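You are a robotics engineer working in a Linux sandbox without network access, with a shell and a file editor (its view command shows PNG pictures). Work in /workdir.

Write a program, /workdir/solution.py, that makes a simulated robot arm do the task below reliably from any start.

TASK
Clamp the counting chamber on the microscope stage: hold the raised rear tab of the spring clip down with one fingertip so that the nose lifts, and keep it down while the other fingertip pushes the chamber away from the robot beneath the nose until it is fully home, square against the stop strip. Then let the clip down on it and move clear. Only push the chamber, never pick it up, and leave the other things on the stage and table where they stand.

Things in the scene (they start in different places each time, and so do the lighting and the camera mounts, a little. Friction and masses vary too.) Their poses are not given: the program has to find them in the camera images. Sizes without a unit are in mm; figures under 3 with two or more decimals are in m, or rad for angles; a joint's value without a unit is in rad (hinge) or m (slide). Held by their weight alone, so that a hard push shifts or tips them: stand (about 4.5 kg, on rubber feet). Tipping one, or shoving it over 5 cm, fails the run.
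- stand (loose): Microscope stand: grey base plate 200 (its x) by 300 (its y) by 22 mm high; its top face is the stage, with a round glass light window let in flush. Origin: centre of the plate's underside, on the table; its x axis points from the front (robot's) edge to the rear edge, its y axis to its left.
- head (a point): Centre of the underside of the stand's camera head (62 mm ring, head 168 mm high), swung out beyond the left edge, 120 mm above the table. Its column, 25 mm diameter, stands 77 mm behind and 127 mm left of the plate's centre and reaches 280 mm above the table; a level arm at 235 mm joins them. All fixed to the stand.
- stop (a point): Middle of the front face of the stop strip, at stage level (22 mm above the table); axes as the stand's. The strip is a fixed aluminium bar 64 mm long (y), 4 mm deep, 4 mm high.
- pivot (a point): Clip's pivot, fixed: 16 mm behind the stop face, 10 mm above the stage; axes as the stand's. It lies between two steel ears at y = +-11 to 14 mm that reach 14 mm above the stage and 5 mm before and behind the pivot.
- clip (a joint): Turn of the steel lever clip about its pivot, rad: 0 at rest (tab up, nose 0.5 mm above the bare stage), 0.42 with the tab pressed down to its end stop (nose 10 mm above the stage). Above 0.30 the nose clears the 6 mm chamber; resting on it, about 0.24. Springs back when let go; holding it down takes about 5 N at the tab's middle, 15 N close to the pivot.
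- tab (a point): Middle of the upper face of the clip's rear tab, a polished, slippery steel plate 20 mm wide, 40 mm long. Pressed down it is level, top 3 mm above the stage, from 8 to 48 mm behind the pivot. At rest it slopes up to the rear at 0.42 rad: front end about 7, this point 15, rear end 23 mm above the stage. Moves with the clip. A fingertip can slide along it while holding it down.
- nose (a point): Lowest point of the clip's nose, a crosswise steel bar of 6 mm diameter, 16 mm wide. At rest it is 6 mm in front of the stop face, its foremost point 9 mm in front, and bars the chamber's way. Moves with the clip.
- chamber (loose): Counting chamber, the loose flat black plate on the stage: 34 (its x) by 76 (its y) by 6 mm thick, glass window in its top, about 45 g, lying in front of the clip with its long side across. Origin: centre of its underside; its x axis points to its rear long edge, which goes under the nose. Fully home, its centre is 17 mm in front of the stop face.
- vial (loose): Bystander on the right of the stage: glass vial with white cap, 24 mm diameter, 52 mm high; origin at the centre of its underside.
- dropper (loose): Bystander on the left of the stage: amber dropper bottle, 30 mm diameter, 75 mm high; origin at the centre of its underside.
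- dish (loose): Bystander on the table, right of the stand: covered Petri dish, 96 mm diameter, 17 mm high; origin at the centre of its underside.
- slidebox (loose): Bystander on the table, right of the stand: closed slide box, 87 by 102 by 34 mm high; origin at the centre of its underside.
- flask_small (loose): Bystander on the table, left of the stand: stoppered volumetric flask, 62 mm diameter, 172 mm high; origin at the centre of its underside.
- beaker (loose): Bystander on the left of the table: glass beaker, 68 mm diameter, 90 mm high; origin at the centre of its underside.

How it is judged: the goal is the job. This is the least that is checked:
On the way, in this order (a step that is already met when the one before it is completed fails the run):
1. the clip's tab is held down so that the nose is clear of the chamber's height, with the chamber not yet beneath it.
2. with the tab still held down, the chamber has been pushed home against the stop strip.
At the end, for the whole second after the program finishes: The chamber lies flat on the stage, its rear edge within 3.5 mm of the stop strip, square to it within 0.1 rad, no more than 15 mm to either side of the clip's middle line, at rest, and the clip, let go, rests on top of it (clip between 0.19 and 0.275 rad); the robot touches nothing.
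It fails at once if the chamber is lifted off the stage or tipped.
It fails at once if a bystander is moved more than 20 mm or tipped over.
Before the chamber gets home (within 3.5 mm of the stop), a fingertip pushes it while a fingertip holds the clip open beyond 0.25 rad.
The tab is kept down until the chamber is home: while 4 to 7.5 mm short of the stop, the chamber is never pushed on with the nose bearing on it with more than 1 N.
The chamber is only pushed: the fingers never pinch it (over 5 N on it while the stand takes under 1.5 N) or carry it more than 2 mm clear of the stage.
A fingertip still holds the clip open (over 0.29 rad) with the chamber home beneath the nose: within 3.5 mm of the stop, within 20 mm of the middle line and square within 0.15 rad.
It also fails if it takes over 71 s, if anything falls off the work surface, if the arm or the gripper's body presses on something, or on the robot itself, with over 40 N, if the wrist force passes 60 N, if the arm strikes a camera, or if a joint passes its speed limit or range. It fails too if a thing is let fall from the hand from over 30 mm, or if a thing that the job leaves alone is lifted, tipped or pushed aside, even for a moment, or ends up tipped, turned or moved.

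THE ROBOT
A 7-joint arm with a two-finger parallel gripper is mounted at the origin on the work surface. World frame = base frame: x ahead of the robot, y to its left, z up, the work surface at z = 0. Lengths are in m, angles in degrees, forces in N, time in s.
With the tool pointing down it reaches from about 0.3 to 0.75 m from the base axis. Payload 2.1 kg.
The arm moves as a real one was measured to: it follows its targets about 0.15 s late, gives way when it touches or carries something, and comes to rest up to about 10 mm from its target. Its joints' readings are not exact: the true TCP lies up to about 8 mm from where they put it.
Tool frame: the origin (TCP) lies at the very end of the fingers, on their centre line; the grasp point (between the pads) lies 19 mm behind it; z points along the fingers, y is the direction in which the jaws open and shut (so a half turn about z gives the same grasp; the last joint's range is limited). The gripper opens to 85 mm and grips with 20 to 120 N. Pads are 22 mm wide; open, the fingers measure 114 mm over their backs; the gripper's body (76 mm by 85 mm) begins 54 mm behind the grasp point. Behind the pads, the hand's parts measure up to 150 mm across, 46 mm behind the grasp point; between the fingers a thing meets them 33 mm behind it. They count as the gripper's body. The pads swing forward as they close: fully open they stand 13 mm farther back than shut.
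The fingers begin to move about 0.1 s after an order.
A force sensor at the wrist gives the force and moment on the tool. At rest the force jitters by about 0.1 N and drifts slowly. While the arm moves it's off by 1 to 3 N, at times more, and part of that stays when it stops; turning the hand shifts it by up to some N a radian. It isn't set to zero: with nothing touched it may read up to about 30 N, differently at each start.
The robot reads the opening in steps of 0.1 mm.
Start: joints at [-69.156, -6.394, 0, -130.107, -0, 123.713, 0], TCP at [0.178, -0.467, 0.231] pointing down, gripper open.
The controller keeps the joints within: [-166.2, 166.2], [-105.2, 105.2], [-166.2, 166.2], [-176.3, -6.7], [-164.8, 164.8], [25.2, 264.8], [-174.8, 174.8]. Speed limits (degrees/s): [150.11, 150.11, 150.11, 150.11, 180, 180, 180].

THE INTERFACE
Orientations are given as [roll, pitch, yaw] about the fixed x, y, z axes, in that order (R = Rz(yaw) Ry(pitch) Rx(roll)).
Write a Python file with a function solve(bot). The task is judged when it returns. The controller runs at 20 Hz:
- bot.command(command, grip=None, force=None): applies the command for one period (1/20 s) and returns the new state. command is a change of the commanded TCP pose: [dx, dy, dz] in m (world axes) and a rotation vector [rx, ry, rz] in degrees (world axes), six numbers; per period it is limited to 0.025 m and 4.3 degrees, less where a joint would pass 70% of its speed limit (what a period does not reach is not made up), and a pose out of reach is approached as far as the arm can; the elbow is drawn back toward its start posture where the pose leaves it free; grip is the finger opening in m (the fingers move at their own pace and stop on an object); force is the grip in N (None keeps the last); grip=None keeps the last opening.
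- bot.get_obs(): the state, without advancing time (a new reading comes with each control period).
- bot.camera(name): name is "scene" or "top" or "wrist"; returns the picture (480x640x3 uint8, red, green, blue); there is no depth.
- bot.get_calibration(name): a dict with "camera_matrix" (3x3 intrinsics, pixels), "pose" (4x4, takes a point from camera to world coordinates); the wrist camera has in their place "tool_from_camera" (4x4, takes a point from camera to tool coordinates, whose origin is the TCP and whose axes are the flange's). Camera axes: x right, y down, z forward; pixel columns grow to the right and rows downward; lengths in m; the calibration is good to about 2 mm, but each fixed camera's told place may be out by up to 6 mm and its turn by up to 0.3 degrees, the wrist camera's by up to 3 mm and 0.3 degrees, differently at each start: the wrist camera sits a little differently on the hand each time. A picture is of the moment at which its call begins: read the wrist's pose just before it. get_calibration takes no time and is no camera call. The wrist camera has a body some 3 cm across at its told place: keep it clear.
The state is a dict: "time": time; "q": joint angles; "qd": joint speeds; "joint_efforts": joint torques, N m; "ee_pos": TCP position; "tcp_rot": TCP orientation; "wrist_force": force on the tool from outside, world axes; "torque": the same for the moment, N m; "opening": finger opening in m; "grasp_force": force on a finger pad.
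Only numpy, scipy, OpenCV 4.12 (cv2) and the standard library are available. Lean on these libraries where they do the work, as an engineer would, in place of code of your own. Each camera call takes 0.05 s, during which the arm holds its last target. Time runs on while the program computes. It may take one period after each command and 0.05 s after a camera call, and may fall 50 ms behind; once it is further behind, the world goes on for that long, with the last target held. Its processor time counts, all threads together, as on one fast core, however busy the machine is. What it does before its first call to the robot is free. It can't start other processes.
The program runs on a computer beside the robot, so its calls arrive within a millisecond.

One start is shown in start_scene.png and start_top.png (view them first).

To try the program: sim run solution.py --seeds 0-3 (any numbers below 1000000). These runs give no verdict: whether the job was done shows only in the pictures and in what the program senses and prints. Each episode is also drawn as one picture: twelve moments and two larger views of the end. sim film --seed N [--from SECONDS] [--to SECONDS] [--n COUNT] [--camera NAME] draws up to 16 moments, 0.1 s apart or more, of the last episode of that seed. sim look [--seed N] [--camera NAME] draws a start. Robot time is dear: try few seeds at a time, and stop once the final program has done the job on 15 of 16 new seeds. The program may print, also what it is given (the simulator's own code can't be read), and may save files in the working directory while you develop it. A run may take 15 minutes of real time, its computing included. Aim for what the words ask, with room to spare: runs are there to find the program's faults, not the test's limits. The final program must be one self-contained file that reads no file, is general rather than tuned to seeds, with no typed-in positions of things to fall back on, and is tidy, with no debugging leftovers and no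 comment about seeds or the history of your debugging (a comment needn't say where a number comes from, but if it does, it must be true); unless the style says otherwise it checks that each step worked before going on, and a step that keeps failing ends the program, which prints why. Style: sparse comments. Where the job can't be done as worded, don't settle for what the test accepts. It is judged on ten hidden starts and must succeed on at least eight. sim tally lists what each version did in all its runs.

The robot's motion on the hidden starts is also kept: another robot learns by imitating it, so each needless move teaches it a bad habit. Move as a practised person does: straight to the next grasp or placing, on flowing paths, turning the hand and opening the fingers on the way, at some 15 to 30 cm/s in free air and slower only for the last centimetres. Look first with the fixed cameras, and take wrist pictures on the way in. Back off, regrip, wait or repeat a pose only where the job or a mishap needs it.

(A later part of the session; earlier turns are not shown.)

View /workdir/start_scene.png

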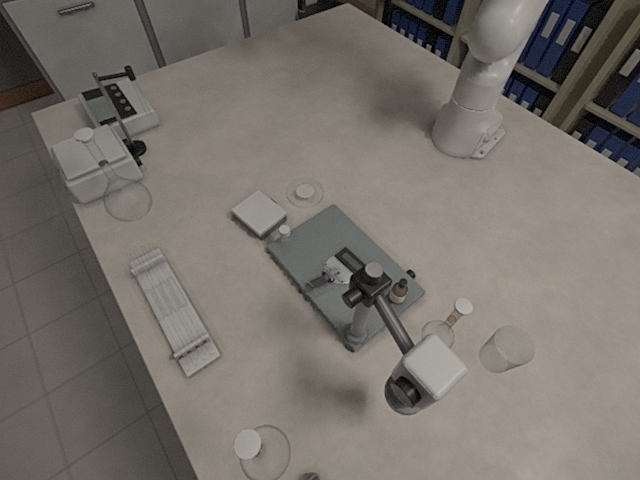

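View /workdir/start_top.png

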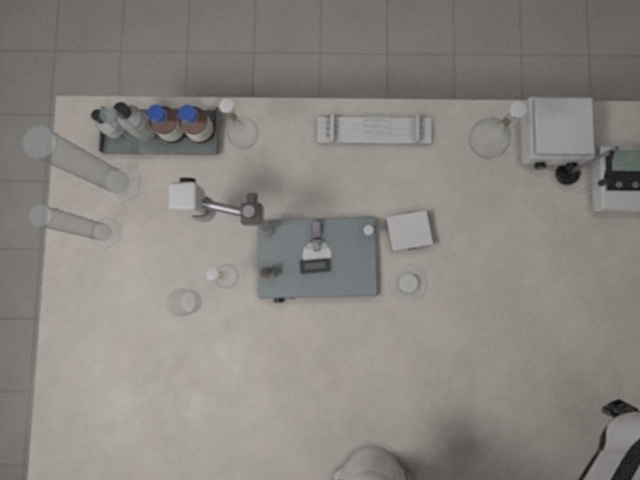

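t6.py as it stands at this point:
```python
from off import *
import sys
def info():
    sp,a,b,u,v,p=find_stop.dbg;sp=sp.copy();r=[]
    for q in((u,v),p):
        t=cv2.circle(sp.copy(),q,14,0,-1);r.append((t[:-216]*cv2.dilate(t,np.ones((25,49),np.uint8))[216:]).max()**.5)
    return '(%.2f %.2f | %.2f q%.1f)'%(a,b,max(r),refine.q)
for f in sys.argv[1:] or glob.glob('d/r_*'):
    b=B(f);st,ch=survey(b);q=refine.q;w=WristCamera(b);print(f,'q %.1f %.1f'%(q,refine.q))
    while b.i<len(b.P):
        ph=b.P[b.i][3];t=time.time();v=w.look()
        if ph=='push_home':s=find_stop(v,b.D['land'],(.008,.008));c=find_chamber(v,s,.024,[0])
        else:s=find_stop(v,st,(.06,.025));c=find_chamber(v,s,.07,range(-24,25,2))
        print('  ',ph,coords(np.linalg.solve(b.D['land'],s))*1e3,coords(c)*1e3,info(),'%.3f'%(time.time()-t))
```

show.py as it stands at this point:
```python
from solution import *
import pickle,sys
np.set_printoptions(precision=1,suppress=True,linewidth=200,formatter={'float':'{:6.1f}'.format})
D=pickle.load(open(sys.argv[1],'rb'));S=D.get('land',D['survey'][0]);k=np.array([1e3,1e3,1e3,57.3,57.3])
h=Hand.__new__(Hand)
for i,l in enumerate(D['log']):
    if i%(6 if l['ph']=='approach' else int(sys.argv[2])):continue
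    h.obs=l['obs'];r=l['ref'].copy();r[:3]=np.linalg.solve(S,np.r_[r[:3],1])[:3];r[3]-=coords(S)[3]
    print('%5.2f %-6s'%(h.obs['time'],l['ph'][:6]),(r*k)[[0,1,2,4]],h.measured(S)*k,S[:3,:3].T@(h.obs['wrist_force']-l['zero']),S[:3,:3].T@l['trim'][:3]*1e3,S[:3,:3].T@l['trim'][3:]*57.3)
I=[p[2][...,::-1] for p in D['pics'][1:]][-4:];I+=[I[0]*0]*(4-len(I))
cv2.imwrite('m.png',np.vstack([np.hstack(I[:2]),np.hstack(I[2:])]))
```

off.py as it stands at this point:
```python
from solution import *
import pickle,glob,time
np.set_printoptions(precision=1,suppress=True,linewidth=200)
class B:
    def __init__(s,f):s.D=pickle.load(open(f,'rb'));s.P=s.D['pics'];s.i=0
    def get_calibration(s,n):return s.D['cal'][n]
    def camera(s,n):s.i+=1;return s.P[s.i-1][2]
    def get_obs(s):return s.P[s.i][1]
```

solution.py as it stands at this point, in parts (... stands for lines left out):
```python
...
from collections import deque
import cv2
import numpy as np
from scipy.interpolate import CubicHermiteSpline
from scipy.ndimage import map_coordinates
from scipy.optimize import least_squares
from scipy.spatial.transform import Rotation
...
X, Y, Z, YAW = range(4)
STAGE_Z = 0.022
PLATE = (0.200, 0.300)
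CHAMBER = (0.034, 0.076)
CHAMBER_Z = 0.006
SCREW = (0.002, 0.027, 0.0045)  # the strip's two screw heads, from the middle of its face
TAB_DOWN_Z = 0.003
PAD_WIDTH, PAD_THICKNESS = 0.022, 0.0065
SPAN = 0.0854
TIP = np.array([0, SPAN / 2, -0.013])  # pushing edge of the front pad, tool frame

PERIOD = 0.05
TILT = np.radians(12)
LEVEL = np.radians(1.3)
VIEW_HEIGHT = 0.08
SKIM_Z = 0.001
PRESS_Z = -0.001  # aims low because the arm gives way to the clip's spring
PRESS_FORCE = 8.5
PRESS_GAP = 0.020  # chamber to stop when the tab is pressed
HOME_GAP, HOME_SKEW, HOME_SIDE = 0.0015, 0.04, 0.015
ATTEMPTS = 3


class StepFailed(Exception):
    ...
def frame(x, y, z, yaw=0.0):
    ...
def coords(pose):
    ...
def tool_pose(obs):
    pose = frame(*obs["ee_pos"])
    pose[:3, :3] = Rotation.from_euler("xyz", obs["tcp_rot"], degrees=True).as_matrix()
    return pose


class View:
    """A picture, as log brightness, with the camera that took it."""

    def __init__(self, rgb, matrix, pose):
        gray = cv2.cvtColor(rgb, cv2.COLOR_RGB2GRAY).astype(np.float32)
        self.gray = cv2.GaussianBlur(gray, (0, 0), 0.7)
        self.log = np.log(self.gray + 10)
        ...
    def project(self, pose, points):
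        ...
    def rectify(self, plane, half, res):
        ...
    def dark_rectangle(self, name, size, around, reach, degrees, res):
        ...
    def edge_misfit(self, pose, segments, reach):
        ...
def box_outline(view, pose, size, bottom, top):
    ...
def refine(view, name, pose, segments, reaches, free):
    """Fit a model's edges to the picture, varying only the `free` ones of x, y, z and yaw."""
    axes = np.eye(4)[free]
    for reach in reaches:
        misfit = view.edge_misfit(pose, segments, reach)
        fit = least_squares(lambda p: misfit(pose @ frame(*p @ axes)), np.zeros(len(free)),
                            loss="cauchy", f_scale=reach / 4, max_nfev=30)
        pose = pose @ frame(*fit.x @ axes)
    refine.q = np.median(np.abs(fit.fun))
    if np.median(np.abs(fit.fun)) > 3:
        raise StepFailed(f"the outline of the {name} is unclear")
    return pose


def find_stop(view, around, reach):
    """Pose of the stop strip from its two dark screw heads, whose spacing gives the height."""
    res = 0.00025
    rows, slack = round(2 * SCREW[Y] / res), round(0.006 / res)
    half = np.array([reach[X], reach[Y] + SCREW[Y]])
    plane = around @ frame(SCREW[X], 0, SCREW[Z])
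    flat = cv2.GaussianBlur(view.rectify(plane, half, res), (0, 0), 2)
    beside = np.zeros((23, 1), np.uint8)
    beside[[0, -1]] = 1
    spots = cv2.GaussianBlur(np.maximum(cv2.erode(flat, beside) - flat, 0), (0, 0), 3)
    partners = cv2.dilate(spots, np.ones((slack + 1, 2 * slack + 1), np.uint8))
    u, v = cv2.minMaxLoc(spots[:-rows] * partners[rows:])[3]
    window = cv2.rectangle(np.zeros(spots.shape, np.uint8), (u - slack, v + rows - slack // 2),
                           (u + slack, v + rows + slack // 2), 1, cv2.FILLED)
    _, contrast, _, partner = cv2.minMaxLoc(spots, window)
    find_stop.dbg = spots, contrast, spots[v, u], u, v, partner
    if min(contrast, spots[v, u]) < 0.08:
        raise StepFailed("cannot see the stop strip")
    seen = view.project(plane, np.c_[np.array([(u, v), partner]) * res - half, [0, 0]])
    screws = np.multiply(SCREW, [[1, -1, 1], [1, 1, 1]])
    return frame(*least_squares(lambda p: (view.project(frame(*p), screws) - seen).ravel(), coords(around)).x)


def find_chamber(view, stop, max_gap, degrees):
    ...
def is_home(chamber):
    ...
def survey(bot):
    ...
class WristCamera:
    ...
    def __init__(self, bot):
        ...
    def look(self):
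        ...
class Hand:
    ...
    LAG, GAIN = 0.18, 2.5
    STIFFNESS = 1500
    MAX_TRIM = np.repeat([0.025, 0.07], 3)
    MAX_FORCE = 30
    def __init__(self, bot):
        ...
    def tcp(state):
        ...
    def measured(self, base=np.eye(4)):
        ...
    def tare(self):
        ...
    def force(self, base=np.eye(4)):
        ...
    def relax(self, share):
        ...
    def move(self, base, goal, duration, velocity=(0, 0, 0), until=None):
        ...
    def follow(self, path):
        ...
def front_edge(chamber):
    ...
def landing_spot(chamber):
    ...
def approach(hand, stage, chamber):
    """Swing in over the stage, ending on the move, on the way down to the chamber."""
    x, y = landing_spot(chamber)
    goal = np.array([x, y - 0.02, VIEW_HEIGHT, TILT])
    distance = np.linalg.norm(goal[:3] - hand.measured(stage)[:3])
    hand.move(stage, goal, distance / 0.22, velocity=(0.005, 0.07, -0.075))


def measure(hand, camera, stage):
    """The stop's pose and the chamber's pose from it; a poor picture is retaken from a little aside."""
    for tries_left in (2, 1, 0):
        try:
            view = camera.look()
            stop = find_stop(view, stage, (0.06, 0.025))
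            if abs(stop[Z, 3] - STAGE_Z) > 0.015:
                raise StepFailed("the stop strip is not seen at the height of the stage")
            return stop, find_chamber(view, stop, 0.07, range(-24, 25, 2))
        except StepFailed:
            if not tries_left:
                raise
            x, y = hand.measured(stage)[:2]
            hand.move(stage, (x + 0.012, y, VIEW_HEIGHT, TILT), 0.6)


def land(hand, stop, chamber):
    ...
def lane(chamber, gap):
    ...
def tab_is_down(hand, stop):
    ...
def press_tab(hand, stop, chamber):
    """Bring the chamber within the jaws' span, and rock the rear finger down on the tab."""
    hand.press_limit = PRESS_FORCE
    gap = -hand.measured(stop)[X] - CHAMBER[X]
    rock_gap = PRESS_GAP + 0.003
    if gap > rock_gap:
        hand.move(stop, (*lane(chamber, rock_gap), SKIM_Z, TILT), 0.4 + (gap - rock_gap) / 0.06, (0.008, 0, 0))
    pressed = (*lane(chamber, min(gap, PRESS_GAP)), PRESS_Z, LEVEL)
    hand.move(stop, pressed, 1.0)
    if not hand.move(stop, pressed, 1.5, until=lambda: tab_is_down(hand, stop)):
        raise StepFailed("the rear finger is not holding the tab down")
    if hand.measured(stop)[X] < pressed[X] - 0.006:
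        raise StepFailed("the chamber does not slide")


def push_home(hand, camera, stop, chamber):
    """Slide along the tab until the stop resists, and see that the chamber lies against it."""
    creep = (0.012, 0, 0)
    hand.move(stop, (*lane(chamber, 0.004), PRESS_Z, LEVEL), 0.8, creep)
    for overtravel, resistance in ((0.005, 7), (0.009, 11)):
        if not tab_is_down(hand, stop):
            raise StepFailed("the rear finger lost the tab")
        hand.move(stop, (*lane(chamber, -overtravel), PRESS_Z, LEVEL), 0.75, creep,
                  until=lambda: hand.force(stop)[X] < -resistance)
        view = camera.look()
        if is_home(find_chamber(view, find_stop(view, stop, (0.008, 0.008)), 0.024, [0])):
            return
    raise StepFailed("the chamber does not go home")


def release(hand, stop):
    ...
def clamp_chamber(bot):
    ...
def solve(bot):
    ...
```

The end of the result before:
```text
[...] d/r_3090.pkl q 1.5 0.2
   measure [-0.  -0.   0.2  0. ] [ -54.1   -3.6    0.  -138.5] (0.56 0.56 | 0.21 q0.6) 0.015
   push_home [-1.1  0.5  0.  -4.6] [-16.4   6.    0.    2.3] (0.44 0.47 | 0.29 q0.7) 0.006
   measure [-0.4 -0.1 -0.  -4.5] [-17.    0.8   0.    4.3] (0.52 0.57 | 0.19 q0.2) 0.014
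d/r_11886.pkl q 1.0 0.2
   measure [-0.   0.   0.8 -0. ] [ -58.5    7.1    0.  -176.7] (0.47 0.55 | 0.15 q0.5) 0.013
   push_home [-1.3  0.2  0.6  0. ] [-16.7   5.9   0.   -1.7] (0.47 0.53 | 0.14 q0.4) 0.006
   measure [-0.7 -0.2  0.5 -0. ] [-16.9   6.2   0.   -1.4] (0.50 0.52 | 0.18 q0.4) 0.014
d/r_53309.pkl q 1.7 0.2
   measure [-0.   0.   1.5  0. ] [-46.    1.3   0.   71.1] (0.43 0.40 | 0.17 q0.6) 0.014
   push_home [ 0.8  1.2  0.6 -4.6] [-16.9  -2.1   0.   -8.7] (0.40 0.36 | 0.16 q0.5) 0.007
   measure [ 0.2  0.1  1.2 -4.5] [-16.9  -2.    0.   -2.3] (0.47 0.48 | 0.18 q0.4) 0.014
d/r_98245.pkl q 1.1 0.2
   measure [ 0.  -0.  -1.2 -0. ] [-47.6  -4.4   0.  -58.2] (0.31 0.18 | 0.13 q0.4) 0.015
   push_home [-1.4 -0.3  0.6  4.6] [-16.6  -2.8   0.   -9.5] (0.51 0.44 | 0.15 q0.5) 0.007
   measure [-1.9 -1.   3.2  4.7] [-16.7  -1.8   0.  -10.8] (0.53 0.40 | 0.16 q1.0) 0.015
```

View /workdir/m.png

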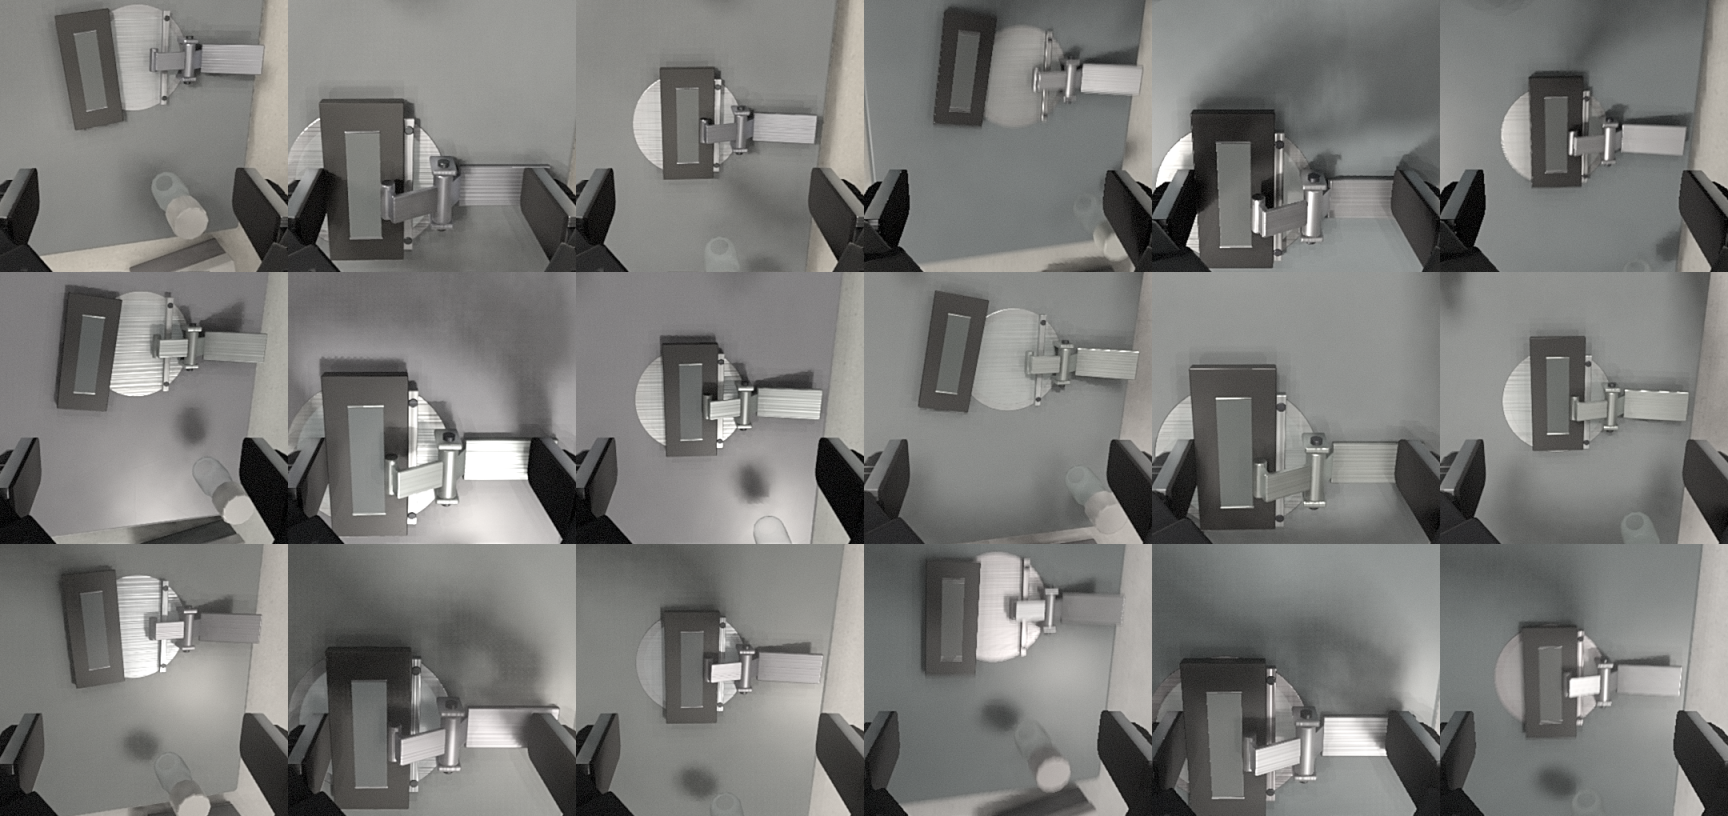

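```bash
cd /workdir; python3 - <<'E'
s=open('solution.py').read()
def rep(a,b):
    global s
    assert a in s,a
    s=s.replace(a,b)
rep("[x, y - 0.02, VIEW_HEIGHT","[x - 0.004, y - 0.008, VIEW_HEIGHT")
rep("velocity=(0.005, 0.07, -0.075)","(0.015, 0.02, -0.07)")
rep("distance / 0.22","distance / 0.21")
rep("SKIM_Z = 0.001\n","")
rep("SKIM_Z, TILT","0, TILT")
rep("find_stop(view, stage, (0.06, 0.025))","find_stop(view, stage, (0.06, 0.03))")
rep("((0.005, 7), (0.009, 11))","((0.0045, 6.5), (0.009, 10))")
open('dbgsol.py','w').write(s)
rep("    find_stop.dbg = spots, contrast, spots[v, u], u, v, partner\n","")
rep("    refine.q = np.median(np.abs(fit.fun))\n","")
rep("LEVEL = np.radians(1.3)","LEVEL = np.radians(1.3)  # keeps the front fingertip just lower than the one on the tab")
rep('"""A picture, as log brightness, with the camera that took it."""','"""A picture together with the camera that took it."""')
open('solution.py','w').write(s)
E
sed -i 's/from solution import/from dbgsol import/' off.py
cat solution.py - wrap.txt > fault.py <<'E'

_ph=push_home;_k=[0]
def push_home(hand,camera,stop,chamber):
    _k[0]+=1
    if _k[0]==1:
        hand.move(stop,(*lane(chamber,0.014),PRESS_Z,LEVEL),0.8);raise StepFailed("injected")
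    _ph(hand,camera,stop,chamber)
E
sim run fault.py --seeds 15 | tee out; python3 t6.py $(grep -o 'd/r_.*pkl' out); python3 show.py $(grep -o 'd/r_.*pkl' out) 2 | cut -c1-104; cat solution.py
```

```text
seed 15: ran (15.6 s)
  peaks (forces smoothed over 0.04 s; joint_speed as a share of its limit): {'wrist_N': 10.73, 'joint_speed': 0.43}
  printed:
    Backing off: injected.
    The chamber is home under the clip.
    d/r_98245.pkl
seed 15 drawn, picture: /workdir/pics/film_14_15.png
1 run
d/r_98245.pkl q 1.1 0.2
   measure [ 1.1  1.  -0.3 -0.1] [-47.2  -4.9   0.  -59.8] (0.38 0.25 | 0.12 q0.6) 0.017
   measure [ 0.  -0.   2.2 -0. ] [-31.9  -1.2   0.   -6.5] (0.47 0.38 | 0.12 q0.7) 0.016
   push_home [ 0.1  1.2  0.6 -4.6] [-16.4  -0.1   0.   -4.3] (0.54 0.45 | 0.18 q0.4) 0.006
   measure [-0.1  0.5  3.1  0. ] [-16.6  -0.1   0.   -5.1] (0.54 0.39 | 0.15 q0.5) 0.015
 0.15 approa [-257.3 -694.9  218.0    0.0] [-257.4 -695.3  218.0   39.6   -0.0] [   0.0   -0.1   -0.0] [
 0.45 approa [-252.9 -676.3  216.1    0.3] [-256.0 -692.3  216.3   39.9   -0.0] [  -0.8    0.0   -0.2] [
 0.75 approa [-242.7 -633.7  211.7    1.1] [-244.8 -660.5  210.6   38.6    0.1] [   0.3   -0.4    0.2] [
 1.05 approa [-228.0 -572.2  204.9    2.2] [-234.8 -600.0  209.9   35.0    1.1] [  -0.1   -0.1   -0.5] [
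 1.35 approa [-209.9 -496.9  195.7    3.6] [-219.0 -528.7  200.8   30.5    2.6] [   0.7   -0.3   -0.5] [
 1.65 approa [-189.5 -413.0  184.5    5.1] [-199.3 -448.8  189.5   25.5    4.2] [   0.9   -0.7   -0.3] [
 1.95 approa [-168.1 -325.6  171.4    6.7] [-179.2 -362.9  178.1   20.3    5.9] [  -0.2   -0.2    0.1] [
 2.25 approa [-146.8 -239.9  156.5    8.2] [-162.3 -278.4  168.2   15.1    8.1] [   0.2   -0.5    0.9] [
 2.55 approa [-126.7 -160.8  140.0    9.6] [-142.2 -195.4  149.9    9.6   10.1] [  -0.7   -0.7    0.3] [
 2.85 approa [-109.1  -93.6  122.1   10.7] [-117.9 -123.4  131.2    5.5   10.6] [  -0.0   -0.2   -0.4] [
 3.15 approa [ -95.0  -43.4  102.9   11.6] [ -99.6  -62.0  112.2    2.3   11.2] [   0.3    0.0    0.6] [
 3.45 approa [ -85.8  -15.2   82.7   12.0] [ -87.3  -22.8   90.1   -0.0   11.3] [   0.4    0.3    0.6] [
 3.70 land   [ -81.5   -8.9   63.9   12.0] [ -81.8   -9.2   72.1   -0.6   11.3] [  -0.5   -0.0    0.4] [
 3.80 land   [ -79.8   -7.4   54.9   12.0] [ -80.0   -8.3   65.5   -0.6   11.5] [  -0.0   -0.4    0.1] [
 3.90 land   [ -78.1   -6.2   45.6   12.0] [ -78.6   -8.0   57.4   -0.5   11.6] [   0.2    0.2    0.2] [
 4.00 land   [ -76.5   -5.1   36.3   12.0] [ -77.7   -7.3   48.3   -0.4   11.7] [   0.4   -0.5    0.3] [
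 4.10 land   [ -75.0   -4.3   27.5   12.0] [ -76.7   -6.2   38.8   -0.2   11.8] [   0.0   -0.4   -0.1] [
 4.20 land   [ -73.7   -3.7   19.5   12.0] [ -75.5   -5.0   29.5   -0.1   11.8] [  -0.3   -0.2   -0.3] [
 4.30 land   [ -72.7   -3.3   12.7   12.0] [ -74.0   -3.9   21.0   -0.1   11.9] [   0.1   -0.7    0.4] [
 4.40 land   [ -72.0   -3.0    7.7   12.0] [ -72.5   -3.1   13.4   -0.1   11.9] [   0.8   -0.6    0.4] [
 4.50 land   [ -71.8   -2.9    4.7   12.0] [ -71.2   -2.4    7.4   -0.0   12.0] [   0.5   -0.4   -0.1] [
 4.60 land   [ -71.8   -2.9    2.9   12.0] [ -70.1   -2.1    3.3    0.1   12.1] [  -0.2    0.2    0.1] [
 4.70 land   [ -71.8   -2.9    1.1   12.0] [ -69.3   -2.1    1.2    0.2   12.3] [   0.1    0.4    0.1] [
 4.80 land   [ -71.8   -2.9   -0.7   12.0] [ -68.7   -2.5    0.4    0.3   12.5] [  -0.1    0.6    0.1] [
 4.90 land   [ -71.8   -2.9   -2.5   12.0] [ -68.4   -2.7   -0.1    0.5   12.6] [  -2.5   -0.2    4.5] [
 5.00 press_ [ -67.6   -2.6   -0.1   12.0] [ -68.4   -2.6   -0.4    0.5   12.7] [  -4.2   -1.9   10.0] [
 5.10 press_ [ -65.5   -2.3   -0.1   12.0] [ -68.2   -2.6   -0.1   -0.1   12.4] [  -4.8   -1.3    5.2] [
 5.20 press_ [ -62.8   -1.9   -0.1   12.0] [ -67.6   -2.9    0.3   -0.5   12.2] [  -0.4    0.5   -0.1] [
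 5.30 press_ [ -59.9   -1.5   -0.1   12.0] [ -64.9   -3.8    1.4   -0.7   12.2] [  -0.2    0.2    0.1] [
 5.40 press_ [ -57.4   -1.2   -0.1   12.0] [ -61.5   -3.8    2.1   -0.7   12.2] [  -0.1   -0.0    0.5] [
 5.50 press_ [ -55.9   -1.1   -0.1   12.0] [ -58.7   -2.8    2.0   -0.6   12.2] [  -0.4    0.2    0.3] [
 5.60 press_ [ -55.2   -1.1   -0.2   11.7] [ -56.6   -1.4    1.1   -0.5   12.1] [  -0.2   -0.0   -0.4] [
 5.70 press_ [ -54.6   -1.1   -0.2   10.9] [ -55.3   -0.2    0.0   -0.3   12.0] [  -4.8   -2.6    7.6] [
 5.80 press_ [ -54.1   -1.0   -0.4    9.7] [ -55.0   -0.1    0.4   -0.1   11.7] [  -0.9    0.2    0.2] [
 5.90 press_ [ -53.7   -0.9   -0.5    8.2] [ -53.0   -0.2    0.2   -0.1   11.0] [  -2.8    1.0    2.5] [
 6.00 press_ [ -53.4   -0.8   -0.6    6.7] [ -52.7   -0.4    0.3   -0.1    9.9] [  -1.4    0.8    0.1] [
 6.10 press_ [ -53.2   -0.6   -0.8    5.1] [ -51.5   -1.2    0.1   -0.1    8.5] [  -3.6    0.5    4.8] [
 6.20 press_ [ -53.1   -0.5   -0.9    3.6] [ -51.5   -1.4    0.7   -0.0    6.8] [  -2.4   -0.2    3.7] [
 6.30 press_ [ -53.0   -0.5   -1.0    2.4] [ -51.7   -1.5    0.9    0.0    5.1] [  -2.8   -0.6    4.7] [
 6.40 press_ [ -52.9   -0.4   -1.1    1.6] [ -52.1   -1.7    1.0    0.0    3.5] [  -3.3   -1.0    5.7] [
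 6.50 press_ [ -52.9   -0.4   -1.1    1.3] [ -52.2   -1.7    1.3    0.0    2.2] [  -3.1   -0.9    6.7] [
 6.60 push_h [ -52.9   -0.4   -1.1    1.3] [ -51.3   -1.2    1.9    0.0    1.4] [  -4.4   -1.8   10.5] [
 6.70 push_h [ -52.4   -0.3   -1.1    1.3] [ -51.2   -1.0    2.6   -0.0    1.0] [  -3.1   -2.5    9.0] [
 6.80 push_h [ -51.5   -0.1   -1.1    1.3] [ -51.3   -0.9    2.9   -0.1    0.8] [  -2.7   -3.1    8.4] [
 6.90 push_h [ -50.5    0.2   -1.1    1.3] [ -51.2   -0.8    3.0   -0.1    0.8] [  -3.2   -3.6    9.4] [
 7.00 push_h [ -49.4    0.4   -1.1    1.3] [ -51.2   -0.7    3.2   -0.1    0.7] [  -2.9   -2.9    8.3] [
 7.10 push_h [ -48.3    0.6   -1.1    1.3] [ -51.0   -0.6    3.3   -0.1    0.6] [  -2.9   -2.6    7.8] [
 7.20 push_h [ -47.5    0.8   -1.1    1.3] [ -50.5   -0.1    3.3   -0.1    0.6] [  -2.9   -2.5    7.7] [
 7.30 push_h [ -47.0    0.9   -1.1    1.3] [ -49.7    0.6    3.3   -0.0    0.6] [  -3.2   -2.5    8.0] [
 7.40 releas [ -49.6    1.0    3.3    1.3] [ -48.9    1.3    3.1   -0.0    0.7] [  -3.2   -2.4    8.2] [
 7.50 releas [ -51.8    1.0    4.0    1.3] [ -48.6    1.3    3.1    0.1    0.9] [  -3.1   -1.1    5.7] [
 7.60 releas [ -54.3    1.0    5.2    1.3] [ -48.5    1.0    3.5    0.3    1.1] [  -0.2   -0.7    4.3] [
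 7.70 releas [ -56.0    1.0    6.7    1.3] [ -48.5    0.8    4.4    0.4    1.3] [   1.2   -0.1    3.5] [
 7.80 releas [ -57.5    1.0    8.5    1.3] [ -49.6    0.9    5.6    0.5    1.4] [   1.1    0.0    3.6] [
 7.90 releas [ -59.0    1.0   10.9    1.3] [ -52.6    1.2    7.0    0.5    1.3] [   1.0   -0.2    3.5] [
 8.00 releas [ -60.5    1.0   14.1    1.3] [ -56.2    1.4    8.9    0.4    1.2] [  -0.1    0.6    3.0] [
 8.10 releas [ -62.1    1.0   19.2    1.3] [ -60.3    1.3   10.7    0.2    1.0] [  -0.9    0.5    0.2] [
 8.20 releas [ -63.9    1.0   28.8    1.3] [ -63.8    0.8   12.6   -0.0    0.8] [  -0.4    0.3   -0.4] [
 8.30 releas [ -66.0    1.0   41.5    1.3] [ -64.1    1.5   18.4   -0.2    1.2] [  -0.7    0.1   -1.4] [
 8.40 releas [ -68.0    1.0   55.1    1.3] [ -62.0    3.5   29.7   -0.5    2.0] [  -0.1   -0.1   -0.9] [
 8.50 releas [ -69.6    1.0   67.4    1.3] [ -61.6    4.5   45.2   -0.7    2.5] [   0.4    0.2    0.0] [
 8.60 releas [ -70.8    1.0   76.4    1.3] [ -63.7    4.1   62.3   -0.7    2.5] [  -0.6    0.6   -0.1] [
 8.70 releas [ -71.3    1.0   79.9    1.3] [ -67.5    2.9   77.0   -0.6    2.4] [  -0.2    0.4    0.5] [
 8.85 land   [ -70.3    0.9   75.4    2.0] [ -73.0    0.3   87.3   -0.5    1.9] [  -0.4    0.2    1.2] [
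 8.95 land   [ -68.8    0.6   68.3    3.1] [ -76.2   -1.9   84.9   -0.4    1.6] [  -0.3    0.5    0.1] [
 9.05 land   [ -66.9    0.4   59.0    4.6] [ -80.5   -4.6   79.7   -0.4    1.2] [  -0.4   -0.3    0.7] [
 9.15 land   [ -64.7    0.0   48.4    6.2] [ -80.5   -4.3   71.6   -0.3    1.8] [  -0.1    0.4    0.4] [
 9.25 land   [ -62.4   -0.3   37.4    7.9] [ -77.4   -3.6   59.5    0.2    3.2] [  -0.6    0.5    0.6] [
 9.35 land   [ -60.3   -0.6   26.9    9.5] [ -72.3   -3.6   44.8    0.5    5.1] [   0.4    0.6   -0.1] [
 9.45 land   [ -58.6   -0.9   17.8   10.8] [ -67.0   -3.5   30.2    0.6    7.2] [  -0.9    0.5   -1.2] [
 9.55 land   [ -57.4   -1.0   10.9   11.7] [ -62.5   -2.7   17.7    0.6    9.2] [  -0.4   -0.1   -0.6] [
 9.65 land   [ -57.0   -1.1    7.2   12.0] [ -59.0   -1.7    8.6    0.5   10.9] [  -0.9    0.3   -0.4] [
 9.75 land   [ -57.0   -1.1    5.4   12.0] [ -56.5   -0.7    3.7    0.4   12.1] [   0.2   -0.2    0.1] [
 9.85 land   [ -57.0   -1.1    3.6   12.0] [ -54.9    0.0    2.7    0.2   12.6] [   0.5    0.6    0.5] [
 9.95 land   [ -57.0   -1.1    1.8   12.0] [ -53.9    0.0    3.0    0.1   12.9] [   0.4    0.5    0.8] [
10.05 land   [ -57.0   -1.1    0.0   12.0] [ -53.7   -0.6    2.9    0.1   12.9] [   0.7    0.5    0.9] [
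10.15 land   [ -57.0   -1.1   -1.8   12.0] [ -54.4   -1.4    2.3    0.1   12.8] [   0.3   -0.1    1.0] [
10.25 land   [ -57.0   -1.1   -3.6   12.0] [ -55.5   -2.1    0.9    0.1   12.6] [   0.2   -0.0    1.3] [
10.35 press_ [ -55.9   -2.3   -0.0   11.9] [ -55.8   -2.2   -0.1    0.1   12.6] [  -1.6   -1.0    7.1] [
10.45 press_ [ -55.8   -2.2   -0.1   11.4] [ -55.7   -2.3   -0.1    0.1   12.6] [  -1.9   -0.7    7.1] [
10.55 press_ [ -55.6   -2.1   -0.2   10.3] [ -55.6   -2.3   -0.0   -0.2   12.5] [  -3.1   -0.1    6.3] [
10.65 press_ [ -55.4   -2.0   -0.3    9.0] [ -55.7   -2.5    0.3   -0.4   12.1] [  -0.2    0.8    0.8] [
10.75 press_ [ -55.1   -1.8   -0.4    7.5] [ -55.7   -4.1    0.6   -0.5   11.1] [   0.1    0.2    0.7] [
10.85 press_ [ -54.8   -1.6   -0.6    5.9] [ -55.1   -5.5    0.9   -0.5    9.6] [   0.3    0.3    0.9] [
10.95 press_ [ -54.5   -1.4   -0.7    4.3] [ -54.3   -5.5    0.9   -0.4    7.8] [   0.5    0.1    0.8] [
11.05 press_ [ -54.3   -1.3   -0.8    3.0] [ -54.1   -5.2    0.9   -0.4    5.8] [  -1.8   -1.3    4.0] [
11.15 press_ [ -54.1   -1.2   -0.9    2.0] [ -54.3   -5.3    2.0   -0.3    4.0] [  -2.2   -2.0    5.7] [
11.25 press_ [ -54.0   -1.1   -1.0    1.4] [ -54.1   -4.6    3.1   -0.3    2.5] [  -2.0   -1.9    6.4] [
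11.35 press_ [ -54.0   -1.1   -1.0    1.3] [ -53.7   -3.4    3.4   -0.2    1.5] [  -1.8   -2.5    6.6] [
11.45 push_h [ -53.4   -1.1   -1.0    1.3] [ -53.0   -2.2    3.0   -0.1    1.0] [  -1.5   -2.9    7.4] [
11.55 push_h [ -52.0   -0.9   -1.0    1.3] [ -52.4   -1.3    2.9   -0.0    0.9] [  -1.6   -2.4    7.7] [
11.65 push_h [ -49.8   -0.8   -1.0    1.3] [ -51.9   -0.7    3.0    0.0    0.8] [  -2.2   -2.4    7.4] [
11.75 push_h [ -47.2   -0.6   -1.0    1.3] [ -51.3   -0.2    3.0    0.1    0.9] [  -2.4   -2.1    7.4] [
11.85 push_h [ -44.5   -0.4   -1.0    1.3] [ -49.9    0.6    2.9    0.1    0.9] [  -3.1   -1.9    7.8] [
11.95 push_h [ -41.9   -0.2   -1.0    1.3] [ -47.8    1.8    2.7    0.2    1.0] [  -3.0   -1.5    7.5] [
12.05 push_h [ -39.6   -0.0   -1.0    1.3] [ -44.9    3.0    2.5    0.2    1.1] [  -2.9   -0.8    7.6] [
12.15 push_h [ -38.0    0.0   -1.0    1.3] [ -41.9    3.7    2.4    0.2    1.2] [  -2.7   -0.6    7.6] [
12.25 push_h [ -36.8    0.0   -1.0    1.3] [ -39.5    4.1    2.3    0.2    1.2] [  -2.7   -0.1    8.0] [
12.35 push_h [ -35.7    0.0   -1.0    1.3] [ -37.6    4.1    2.3    0.2    1.2] [  -3.0    0.4    8.0] [
12.45 push_h [ -34.6    0.0   -1.0    1.3] [ -36.2    3.8    2.3    0.2    1.2] [  -3.1    1.1    8.0] [
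12.55 push_h [ -33.5    0.0   -1.0    1.3] [ -34.9    3.4    2.3    0.2    1.3] [  -2.7    0.9    7.9] [
12.65 push_h [ -32.4    0.0   -1.0    1.3] [ -33.6    2.9    2.2    0.1    1.3] [  -2.8    1.4    7.8] [
12.75 push_h [ -31.2    0.0   -1.0    1.3] [ -33.4    2.8    2.4    0.1    1.2] [  -3.7    1.9    8.0] [
12.85 push_h [ -30.1    0.0   -1.0    1.3] [ -33.3    2.7    2.6    0.1    1.1] [  -4.6    2.2    8.6] [
13.00 releas [ -34.7    2.7    3.0    1.3] [ -33.3    2.7    2.8    0.1    0.9] [  -5.7    2.8    9.0] [
13.10 releas [ -37.2    2.7    4.0    1.3] [ -33.4    3.2    3.1    0.2    0.9] [  -1.2   -1.9    5.1] [
13.20 releas [ -39.2    2.7    5.4    1.3] [ -33.6    3.1    3.0    0.2    1.0] [   0.7   -0.6    3.8] [
13.30 releas [ -40.9    2.7    7.0    1.3] [ -33.9    3.2    3.3    0.3    1.0] [   2.1   -0.4    3.2] [
13.40 releas [ -42.4    2.7    9.0    1.3] [ -35.2    3.5    4.3    0.4    1.0] [   1.6   -0.2    2.7] [
13.50 releas [ -43.9    2.7   11.8    1.3] [ -37.6    3.9    6.3    0.6    1.1] [   1.3    0.2    2.3] [
13.60 releas [ -45.3    2.7   15.6    1.3] [ -40.5    4.1    9.2    0.6    1.1] [   1.3    0.1    0.9] [
13.70 releas [ -47.1    2.7   23.0    1.3] [ -44.7    3.7   11.4    0.5    1.0] [   0.6   -0.3   -0.5] [
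13.80 releas [ -49.0    2.7   34.5    1.3] [ -47.2    3.4   15.2    0.4    1.1] [   0.1   -0.0   -0.1] [
13.90 releas [ -51.1    2.7   48.0    1.3] [ -46.6    4.2   23.7    0.3    1.7] [  -0.0    0.3   -0.4] [
14.00 releas [ -52.9    2.7   61.4    1.3] [ -46.0    4.8   37.4    0.2    2.2] [  -0.0    0.1    0.0] [
14.10 releas [ -54.4    2.7   72.5    1.3] [ -47.3    4.6   54.4    0.2    2.4] [   0.3    0.4   -0.6] [
14.20 releas [ -55.2    2.7   79.1    1.3] [ -50.3    3.5   71.0    0.1    2.3] [   0.3    0.4    1.1] [
"""Clamp the counting chamber under the spring clip of the microscope stage.

The open jaws lie along the push. The chamber starts too far out for them to span it and the
tab, so the hand lands tilted, rear finger above the clip, and brings it within the span. The
hand then rocks level to press the tab, and slides on until the chamber meets the stop strip.
"""
from collections import deque

import cv2
import numpy as np
from scipy.interpolate import CubicHermiteSpline
from scipy.ndimage import map_coordinates
from scipy.optimize import least_squares
from scipy.spatial.transform import Rotation

cv2.setNumThreads(1)

X, Y, Z, YAW = range(4)

STAGE_Z = 0.022
PLATE = (0.200, 0.300)
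CHAMBER = (0.034, 0.076)
CHAMBER_Z = 0.006
SCREW = (0.002, 0.027, 0.0045)  # the strip's two screw heads, from the middle of its face
TAB_DOWN_Z = 0.003
PAD_WIDTH, PAD_THICKNESS = 0.022, 0.0065
SPAN = 0.0854
TIP = np.array([0, SPAN / 2, -0.013])  # pushing edge of the front pad, tool frame

PERIOD = 0.05
TILT = np.radians(12)
LEVEL = np.radians(1.3)  # keeps the front fingertip just lower than the one on the tab
VIEW_HEIGHT = 0.08
PRESS_Z = -0.001  # aims low because the arm gives way to the clip's spring
PRESS_FORCE = 8.5
PRESS_GAP = 0.020  # chamber to stop when the tab is pressed
HOME_GAP, HOME_SKEW, HOME_SIDE = 0.0015, 0.04, 0.015
ATTEMPTS = 3


class StepFailed(Exception):
    pass


def frame(x, y, z, yaw=0.0):
    pose = np.eye(4)
    c, s = np.cos(yaw), np.sin(yaw)
    pose[:2, :2] = [[c, -s], [s, c]]
    pose[:3, 3] = x, y, z
    return pose


def coords(pose):
    return np.r_[pose[:3, 3], np.arctan2(pose[1, 0], pose[0, 0])]


def tool_pose(obs):
    pose = frame(*obs["ee_pos"])
    pose[:3, :3] = Rotation.from_euler("xyz", obs["tcp_rot"], degrees=True).as_matrix()
    return pose


class View:
    """A picture together with the camera that took it."""

    def __init__(self, rgb, matrix, pose):
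        gray = cv2.cvtColor(rgb, cv2.COLOR_RGB2GRAY).astype(np.float32)
        self.gray = cv2.GaussianBlur(gray, (0, 0), 0.7)
< truncated lines 199-237 >
...d the dark-to-light edges near (start, end, outward) segments of a model.

        Returns a function that gives, for a pose of the model, its misses in pixels.
        """
        points, normals = [], []
        for start, end, outward in np.array(segments, float):
            a, b, c = self.project(pose, np.array([start, end, start + 0.001 * outward]))
            normal = np.array([a[1] - b[1], b[0] - a[0]]) / np.linalg.norm(b - a)
            points.extend(np.linspace(start, end, 20))
            normals.extend([normal * np.sign(normal @ (c - a))] * 20)
        points, normals = np.array(points), np.array(normals)
        offsets = np.arange(-reach, reach, 0.25)
        rays = self.project(pose, points)[:, None] + offsets[:, None] * normals[:, None]
        profile = map_coordinates(self.gray, [rays[..., 1], rays[..., 0]], order=1, mode="nearest")
        edges = rays[np.arange(len(rays)), (profile[:, 8:] - profile[:, :-8]).argmax(1) + 4]
        inside = ((edges > 3) & (edges < np.array(self.gray.shape[::-1]) - 4)).all(1)
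        return lambda trial: ((self.project(trial, points) - edges) * normals).sum(1) * inside


def box_outline(view, pose, size, bottom, top):
    """The four edges that bound a box in a picture taken from above."""
    half = np.r_[size, 0] / 2
    eye = np.linalg.solve(pose, view.eye)[:3]
    segments = []
    for outward in np.array([[1, 0, 0], [-1, 0, 0], [0, 1, 0], [0, -1, 0]]):
        middle, along = outward * half, 0.9 * outward[[1, 0, 2]] * half
        middle[2] = bottom if (eye - middle) @ outward > 0 else top
        segments.append((middle - along, middle + along, outward))
    return segments


def refine(view, name, pose, segments, reaches, free):
    """Fit a model's edges to the picture, varying only the `free` ones of x, y, z and yaw."""
    axes = np.eye(4)[free]
    for reach in reaches:
        misfit = view.edge_misfit(pose, segments, reach)
        fit = least_squares(lambda p: misfit(pose @ frame(*p @ axes)), np.zeros(len(free)),
                            loss="cauchy", f_scale=reach / 4, max_nfev=30)
        pose = pose @ frame(*fit.x @ axes)
    if np.median(np.abs(fit.fun)) > 3:
        raise StepFailed(f"the outline of the {name} is unclear")
    return pose


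def find_stop(view, around, reach):
    """Pose of the stop strip from its two dark screw heads, whose spacing gives the height."""
    res = 0.00025
    rows, slack = round(2 * SCREW[Y] / res), round(0.006 / res)
    half = np.array([reach[X], reach[Y] + SCREW[Y]])
    plane = around @ frame(SCREW[X], 0, SCREW[Z])
    flat = cv2.GaussianBlur(view.rectify(plane, half, res), (0, 0), 2)
    beside = np.zeros((23, 1), np.uint8)
    beside[[0, -1]] = 1
    spots = cv2.GaussianBlur(np.maximum(cv2.erode(flat, beside) - flat, 0), (0, 0), 3)
    partners = cv2.dilate(spots, np.ones((slack + 1, 2 * slack + 1), np.uint8))
    u, v = cv2.minMaxLoc(spots[:-rows] * partners[rows:])[3]
    window = cv2.rectangle(np.zeros(spots.shape, np.uint8), (u - slack, v + rows - slack // 2),
                           (u + slack, v + rows + slack // 2), 1, cv2.FILLED)
    _, contrast, _, partner = cv2.minMaxLoc(spots, window)
    if min(contrast, spots[v, u]) < 0.08:
        raise StepFailed("cannot see the stop strip")
    seen = view.project(plane, np.c_[np.array([(u, v), partner]) * res - half, [0, 0]])
    screws = np.multiply(SCREW, [[1, -1, 1], [1, 1, 1]])
    return frame(*least_squares(lambda p: (view.project(frame(*p), screws) - seen).ravel(), coords(around)).x)


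def find_chamber(view, stop, max_gap, degrees):
    """Pose of the chamber in the stop's frame."""
    around = stop @ frame(-(CHAMBER[X] + max_gap) / 2, 0, CHAMBER_Z)
    top = view.dark_rectangle("chamber", CHAMBER, around, (max_gap / 2 + 0.002, 0.03), degrees, 0.001)
    pose = top @ frame(0, 0, -CHAMBER_Z)
    outline = box_outline(view, pose, CHAMBER, 0, CHAMBER_Z)
    return np.linalg.solve(stop, refine(view, "chamber", pose, outline, (8, 4), [X, Y, YAW]))


def is_home(chamber):
    x, _, _, yaw = coords(chamber)
    return -x - CHAMBER[X] / 2 < HOME_GAP and abs(yaw) < HOME_SKEW


def survey(bot):
    """Rough pose of the stage's centre, and the chamber's pose on it, from the top camera."""
    calibration = bot.get_calibration("top")
    view = View(bot.camera("top"), calibration["camera_matrix"], calibration["pose"])
    workspace = frame(0.55, 0, STAGE_Z)
    stage = view.dark_rectangle("stand", PLATE, workspace, (0.25, 0.4), range(-45, 46, 3), 0.005)
    stage = refine(view, "stand", stage, box_outline(view, stage, PLATE, -STAGE_Z, 0), (10, 5), [X, Y, YAW])
    top = view.dark_rectangle("chamber", CHAMBER, stage @ frame(0, 0, CHAMBER_Z),
                              (0.075, 0.06), range(-30, 31, 2), 0.001)
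    return stage, np.linalg.solve(stage, top @ frame(0, 0, -CHAMBER_Z))


class WristCamera:
    """Corrects its told place on the hand by the open pads, which it sees."""

    def __init__(self, bot):
        calibration = bot.get_calibration("wrist")
        self.bot, self.matrix = bot, calibration["camera_matrix"]
        told = calibration["tool_from_camera"]
        view = View(bot.camera("wrist"), self.matrix, told)
        _, y, z = TIP
        tips = [((-0.004, s * y, z), (0.005, s * y, z), (0, -s, 0)) for s in (-1, 1)]
        sides = [((0.0103, s * y, z - 0.007), (0.0103, s * y, z - 0.022), (0, -s, 0)) for s in (-1, 1)]
        seen = refine(view, "fingers", np.eye(4), tips + sides, (20, 8, 4), [X, Y, Z])
        self.mount = np.linalg.solve(seen, told)

    def look(self):
        pose = tool_pose(self.bot.get_obs()) @ self.mount
        return View(self.bot.camera("wrist"), self.matrix, pose)


class Hand:
    """Servoes the front fingertip along smooth paths.

    A state is (x, y, z, heading, tilt): the pad's pushing edge, the height of the fingertip's
    lowest point, the direction of the push, and the angle that raises the rear finger.
    """

    LAG, GAIN = 0.18, 2.5
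    STIFFNESS = 1500
    MAX_TRIM = np.repeat([0.025, 0.07], 3)
    MAX_FORCE = 30

    def __init__(self, bot):
        self.bot, self.obs = bot, bot.get_obs()
        self.position = self.obs["ee_pos"]
        self.rotation = Rotation.from_euler("xyz", self.obs["tcp_rot"], degrees=True)
        self.state, self.rate = self.measured(), np.zeros(5)
        self.trim = np.zeros(6)
        self.press_limit = None
        self.clock = self.obs["time"]
        self.sent = deque([(self.clock, self.state)], 8)
        self.forces = deque([self.obs["wrist_force"]], 4)
        self.tare()

    @staticmethod
    def tcp(state):
        x, y, z, heading, tilt = state
        rotation = Rotation.from_euler("xz", [np.pi + tilt, heading - np.pi / 2])
        return np.array([x, y, z + PAD_THICKNESS * np.sin(tilt)]) - rotation.apply(TIP), rotation

    def measured(self, base=np.eye(4)):
        pose = np.linalg.solve(base, tool_pose(self.obs))
        x, y, z, _ = pose @ np.r_[TIP, 1]
        ahead = -pose[:3, 1]
        return np.array([x, y, z - PAD_THICKNESS * ahead[Z], np.arctan2(ahead[Y], ahead[X]), np.arcsin(ahead[Z])])

    def tare(self):
        self.zero = np.mean(self.forces, axis=0)

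    def force(self, base=np.eye(4)):
        return base[:3, :3].T @ (self.forces[-1] - self.zero)

    def relax(self, share):
        """Go on from where the hand is, dropping a share of the effort built up against a contact."""
        self.trim *= 1 - share
        self.state, self.rate = np.r_[self.measured()[:3], self.state[3:]], np.zeros(5)
        self.sent = deque([(self.clock, self.state)], 8)

    def move(self, base, goal, duration, velocity=(0, 0, 0), until=None):
        """Carry on to (x, y, z, tilt) in `base`, arriving at `velocity`. True if `until` cut it short."""
        end = np.r_[(base @ np.r_[goal[:3], 1])[:3], coords(base)[YAW], goal[3]]
        end_rate = np.r_[base[:3, :3] @ velocity, 0, 0]
        start = max(self.clock, self.bot.get_obs()["time"] - 2 * PERIOD)
        finish = start + PERIOD * max(3, round(duration / PERIOD))
        path = CubicHermiteSpline([start, finish], [self.state, end], [self.rate, end_rate])
        while self.clock < finish - PERIOD / 2:
            self.follow(path)
            if np.linalg.norm(self.force(base)) > self.MAX_FORCE:
                raise StepFailed("the hand met an unexpected force")
            if until and until():
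                self.rate = np.zeros(5)
                return True
        return False

    def follow(self, path):
        """Send the path's next point, plus a trim that works off what friction holds back."""
        obs = self.bot.get_obs()
        times, states = zip(*self.sent)
        position, rotation = self.tcp([np.interp(obs["time"] - self.LAG, times, s) for s in np.transpose(states)])
        turn = rotation * Rotation.from_euler("xyz", obs["tcp_rot"], degrees=True).inv()
        error = np.r_[position - obs["ee_pos"], turn.as_rotvec()]
        if self.press_limit:
            error[Z] = max(error[Z], (self.force()[Z] - self.press_limit) / self.STIFFNESS)
        self.trim = np.clip(self.trim + self.GAIN * PERIOD * error, -self.MAX_TRIM, self.MAX_TRIM)

        self.clock = min(obs["time"] + PERIOD, path.x[-1])
        self.state, self.rate = path(self.clock), path(self.clock, 1)
        self.sent.append((obs["time"], self.state.copy()))
        position, rotation = self.tcp(self.state)
        position, rotation = position + self.trim[:3], Rotation.from_rotvec(self.trim[3:]) * rotation
        turn = rotation * self.rotation.inv()
        self.obs = self.bot.command(np.r_[position - self.position, turn.as_rotvec(degrees=True)])
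        self.position, self.rotation = position, rotation
        self.forces.append(self.obs["wrist_force"])


def front_edge(chamber):
    return (chamber @ [-CHAMBER[X] / 2, 0, 0, 1])[:2]


def landing_spot(chamber):
    x, y = front_edge(chamber)
    return x - PAD_WIDTH / 2 * abs(np.tan(coords(chamber)[YAW])) - 0.008, y


def approach(hand, stage, chamber):
    """Swing in over the stage, ending on the move, on the way down to the chamber."""
    x, y = landing_spot(chamber)
    goal = np.array([x - 0.004, y - 0.008, VIEW_HEIGHT, TILT])
    distance = np.linalg.norm(goal[:3] - hand.measured(stage)[:3])
    hand.move(stage, goal, distance / 0.21, (0.015, 0.02, -0.07))


def measure(hand, camera, stage):
    """The stop's pose and the chamber's pose from it; a poor picture is retaken from a little aside."""
    for tries_left in (2, 1, 0):
        try:
            view = camera.look()
            stop = find_stop(view, stage, (0.06, 0.03))
            if abs(stop[Z, 3] - STAGE_Z) > 0.015:
                raise StepFailed("the stop strip is not seen at the height of the stage")
            return stop, find_chamber(view, stop, 0.07, range(-24, 25, 2))
        except StepFailed:
            if not tries_left:
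                raise
            x, y = hand.measured(stage)[:2]
            hand.move(stage, (x + 0.012, y, VIEW_HEIGHT, TILT), 0.6)


def land(hand, stop, chamber):
    """Set the fingertip down in front of the chamber. Returns the stop, with its height as felt."""
    x, y = landing_spot(chamber)
    down = (0, 0, -0.018)
    hand.move(stop, (x, y, 0.005, TILT), 0.95, down)
    hand.tare()
    if not hand.move(stop, (x, y, -0.013, TILT), 1.0, down, until=lambda: hand.force()[Z] > 2):
        raise StepFailed("the fingertip did not reach the stage")
    height = hand.measured(stop)[Z]
    if height > 0.0035:
        raise StepFailed("the fingertip landed on something above the stage")
    hand.relax(0.5)
    return stop @ frame(0, 0, height)


def lane(chamber, gap):
    """Fingertip (x, y) that leaves `gap` to the stop, easing the chamber onto the middle line."""
    x, y = front_edge(chamber)
    travel = max(0, -x - CHAMBER[X] - max(gap, 0.004))
    return -CHAMBER[X] - gap, np.sign(y) * max(0, abs(y) - 0.25 * travel)


def tab_is_down(hand, stop):
    _, _, z, _, tilt = hand.measured(stop)
    rear_z = z + (SPAN + PAD_THICKNESS) * np.sin(tilt)
    return rear_z < TAB_DOWN_Z + 0.0035 and hand.force()[Z] > 1.5


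def press_tab(hand, stop, chamber):
    """Bring the chamber within the jaws' span, and rock the rear finger down on the tab."""
    hand.press_limit = PRESS_FORCE
    gap = -hand.measured(stop)[X] - CHAMBER[X]
    rock_gap = PRESS_GAP + 0.003
    if gap > rock_gap:
        hand.move(stop, (*lane(chamber, rock_gap), 0, TILT), 0.4 + (gap - rock_gap) / 0.06, (0.008, 0, 0))
    pressed = (*lane(chamber, min(gap, PRESS_GAP)), PRESS_Z, LEVEL)
    hand.move(stop, pressed, 1.0)
    if not hand.move(stop, pressed, 1.5, until=lambda: tab_is_down(hand, stop)):
        raise StepFailed("the rear finger is not holding the tab down")
    if hand.measured(stop)[X] < pressed[X] - 0.006:
        raise StepFailed("the chamber does not slide")


def push_home(hand, camera, stop, chamber):
    """Slide along the tab until the stop resists, and see that the chamber lies against it."""
    creep = (0.012, 0, 0)
    hand.move(stop, (*lane(chamber, 0.004), PRESS_Z, LEVEL), 0.8, creep)
    for overtravel, resistance in ((0.0045, 6.5), (0.009, 10)):
        if not tab_is_down(hand, stop):
            raise StepFailed("the rear finger lost the tab")
        hand.move(stop, (*lane(chamber, -overtravel), PRESS_Z, LEVEL), 0.75, creep,
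                  until=lambda: hand.force(stop)[X] < -resistance)
        view = camera.look()
        if is_home(find_chamber(view, find_stop(view, stop, (0.008, 0.008)), 0.024, [0])):
            return
    raise StepFailed("the chamber does not go home")


def release(hand, stop):
    """Draw back off the chamber while letting the tab up gently, and rise clear."""
    x, y, z = hand.measured(stop)[:3]
    tilt = hand.state[-1]
    hand.press_limit = None
    hand.relax(1)
    hand.move(stop, (x - 0.005, y, z + 0.002, tilt), 0.25, (-0.018, 0, 0.015))
    hand.move(stop, (x - 0.012, y, z + 0.013, tilt), 0.45, (-0.015, 0, 0.045))
    hand.move(stop, (x - 0.022, y, VIEW_HEIGHT, tilt), 0.65)


def clamp_chamber(bot):
    stage, chamber = survey(bot)
    camera = WristCamera(bot)
    hand = Hand(bot)
    approach(hand, stage, chamber)
    stop, chamber = measure(hand, camera, stage)
    for _ in range(ATTEMPTS):
        try:
            stop = land(hand, stop, chamber)
            press_tab(hand, stop, chamber)
            push_home(hand, camera, stop, chamber)
        except StepFailed as failure:
            print(f"Backing off: {failure}.")
        release(hand, stop)
        stop, chamber = measure(hand, camera, stage)
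        if is_home(chamber):
            if abs(chamber[Y, 3]) > HOME_SIDE:
                raise StepFailed("the chamber is clamped too far to one side")
            return
    raise StepFailed(f"the chamber is not home after {ATTEMPTS} attempts")


def solve(bot):
    try:
        clamp_chamber(bot)
        print("The chamber is home under the clip.")
    except StepFailed as failure:
        print(f"Stopped: {failure}.")
```

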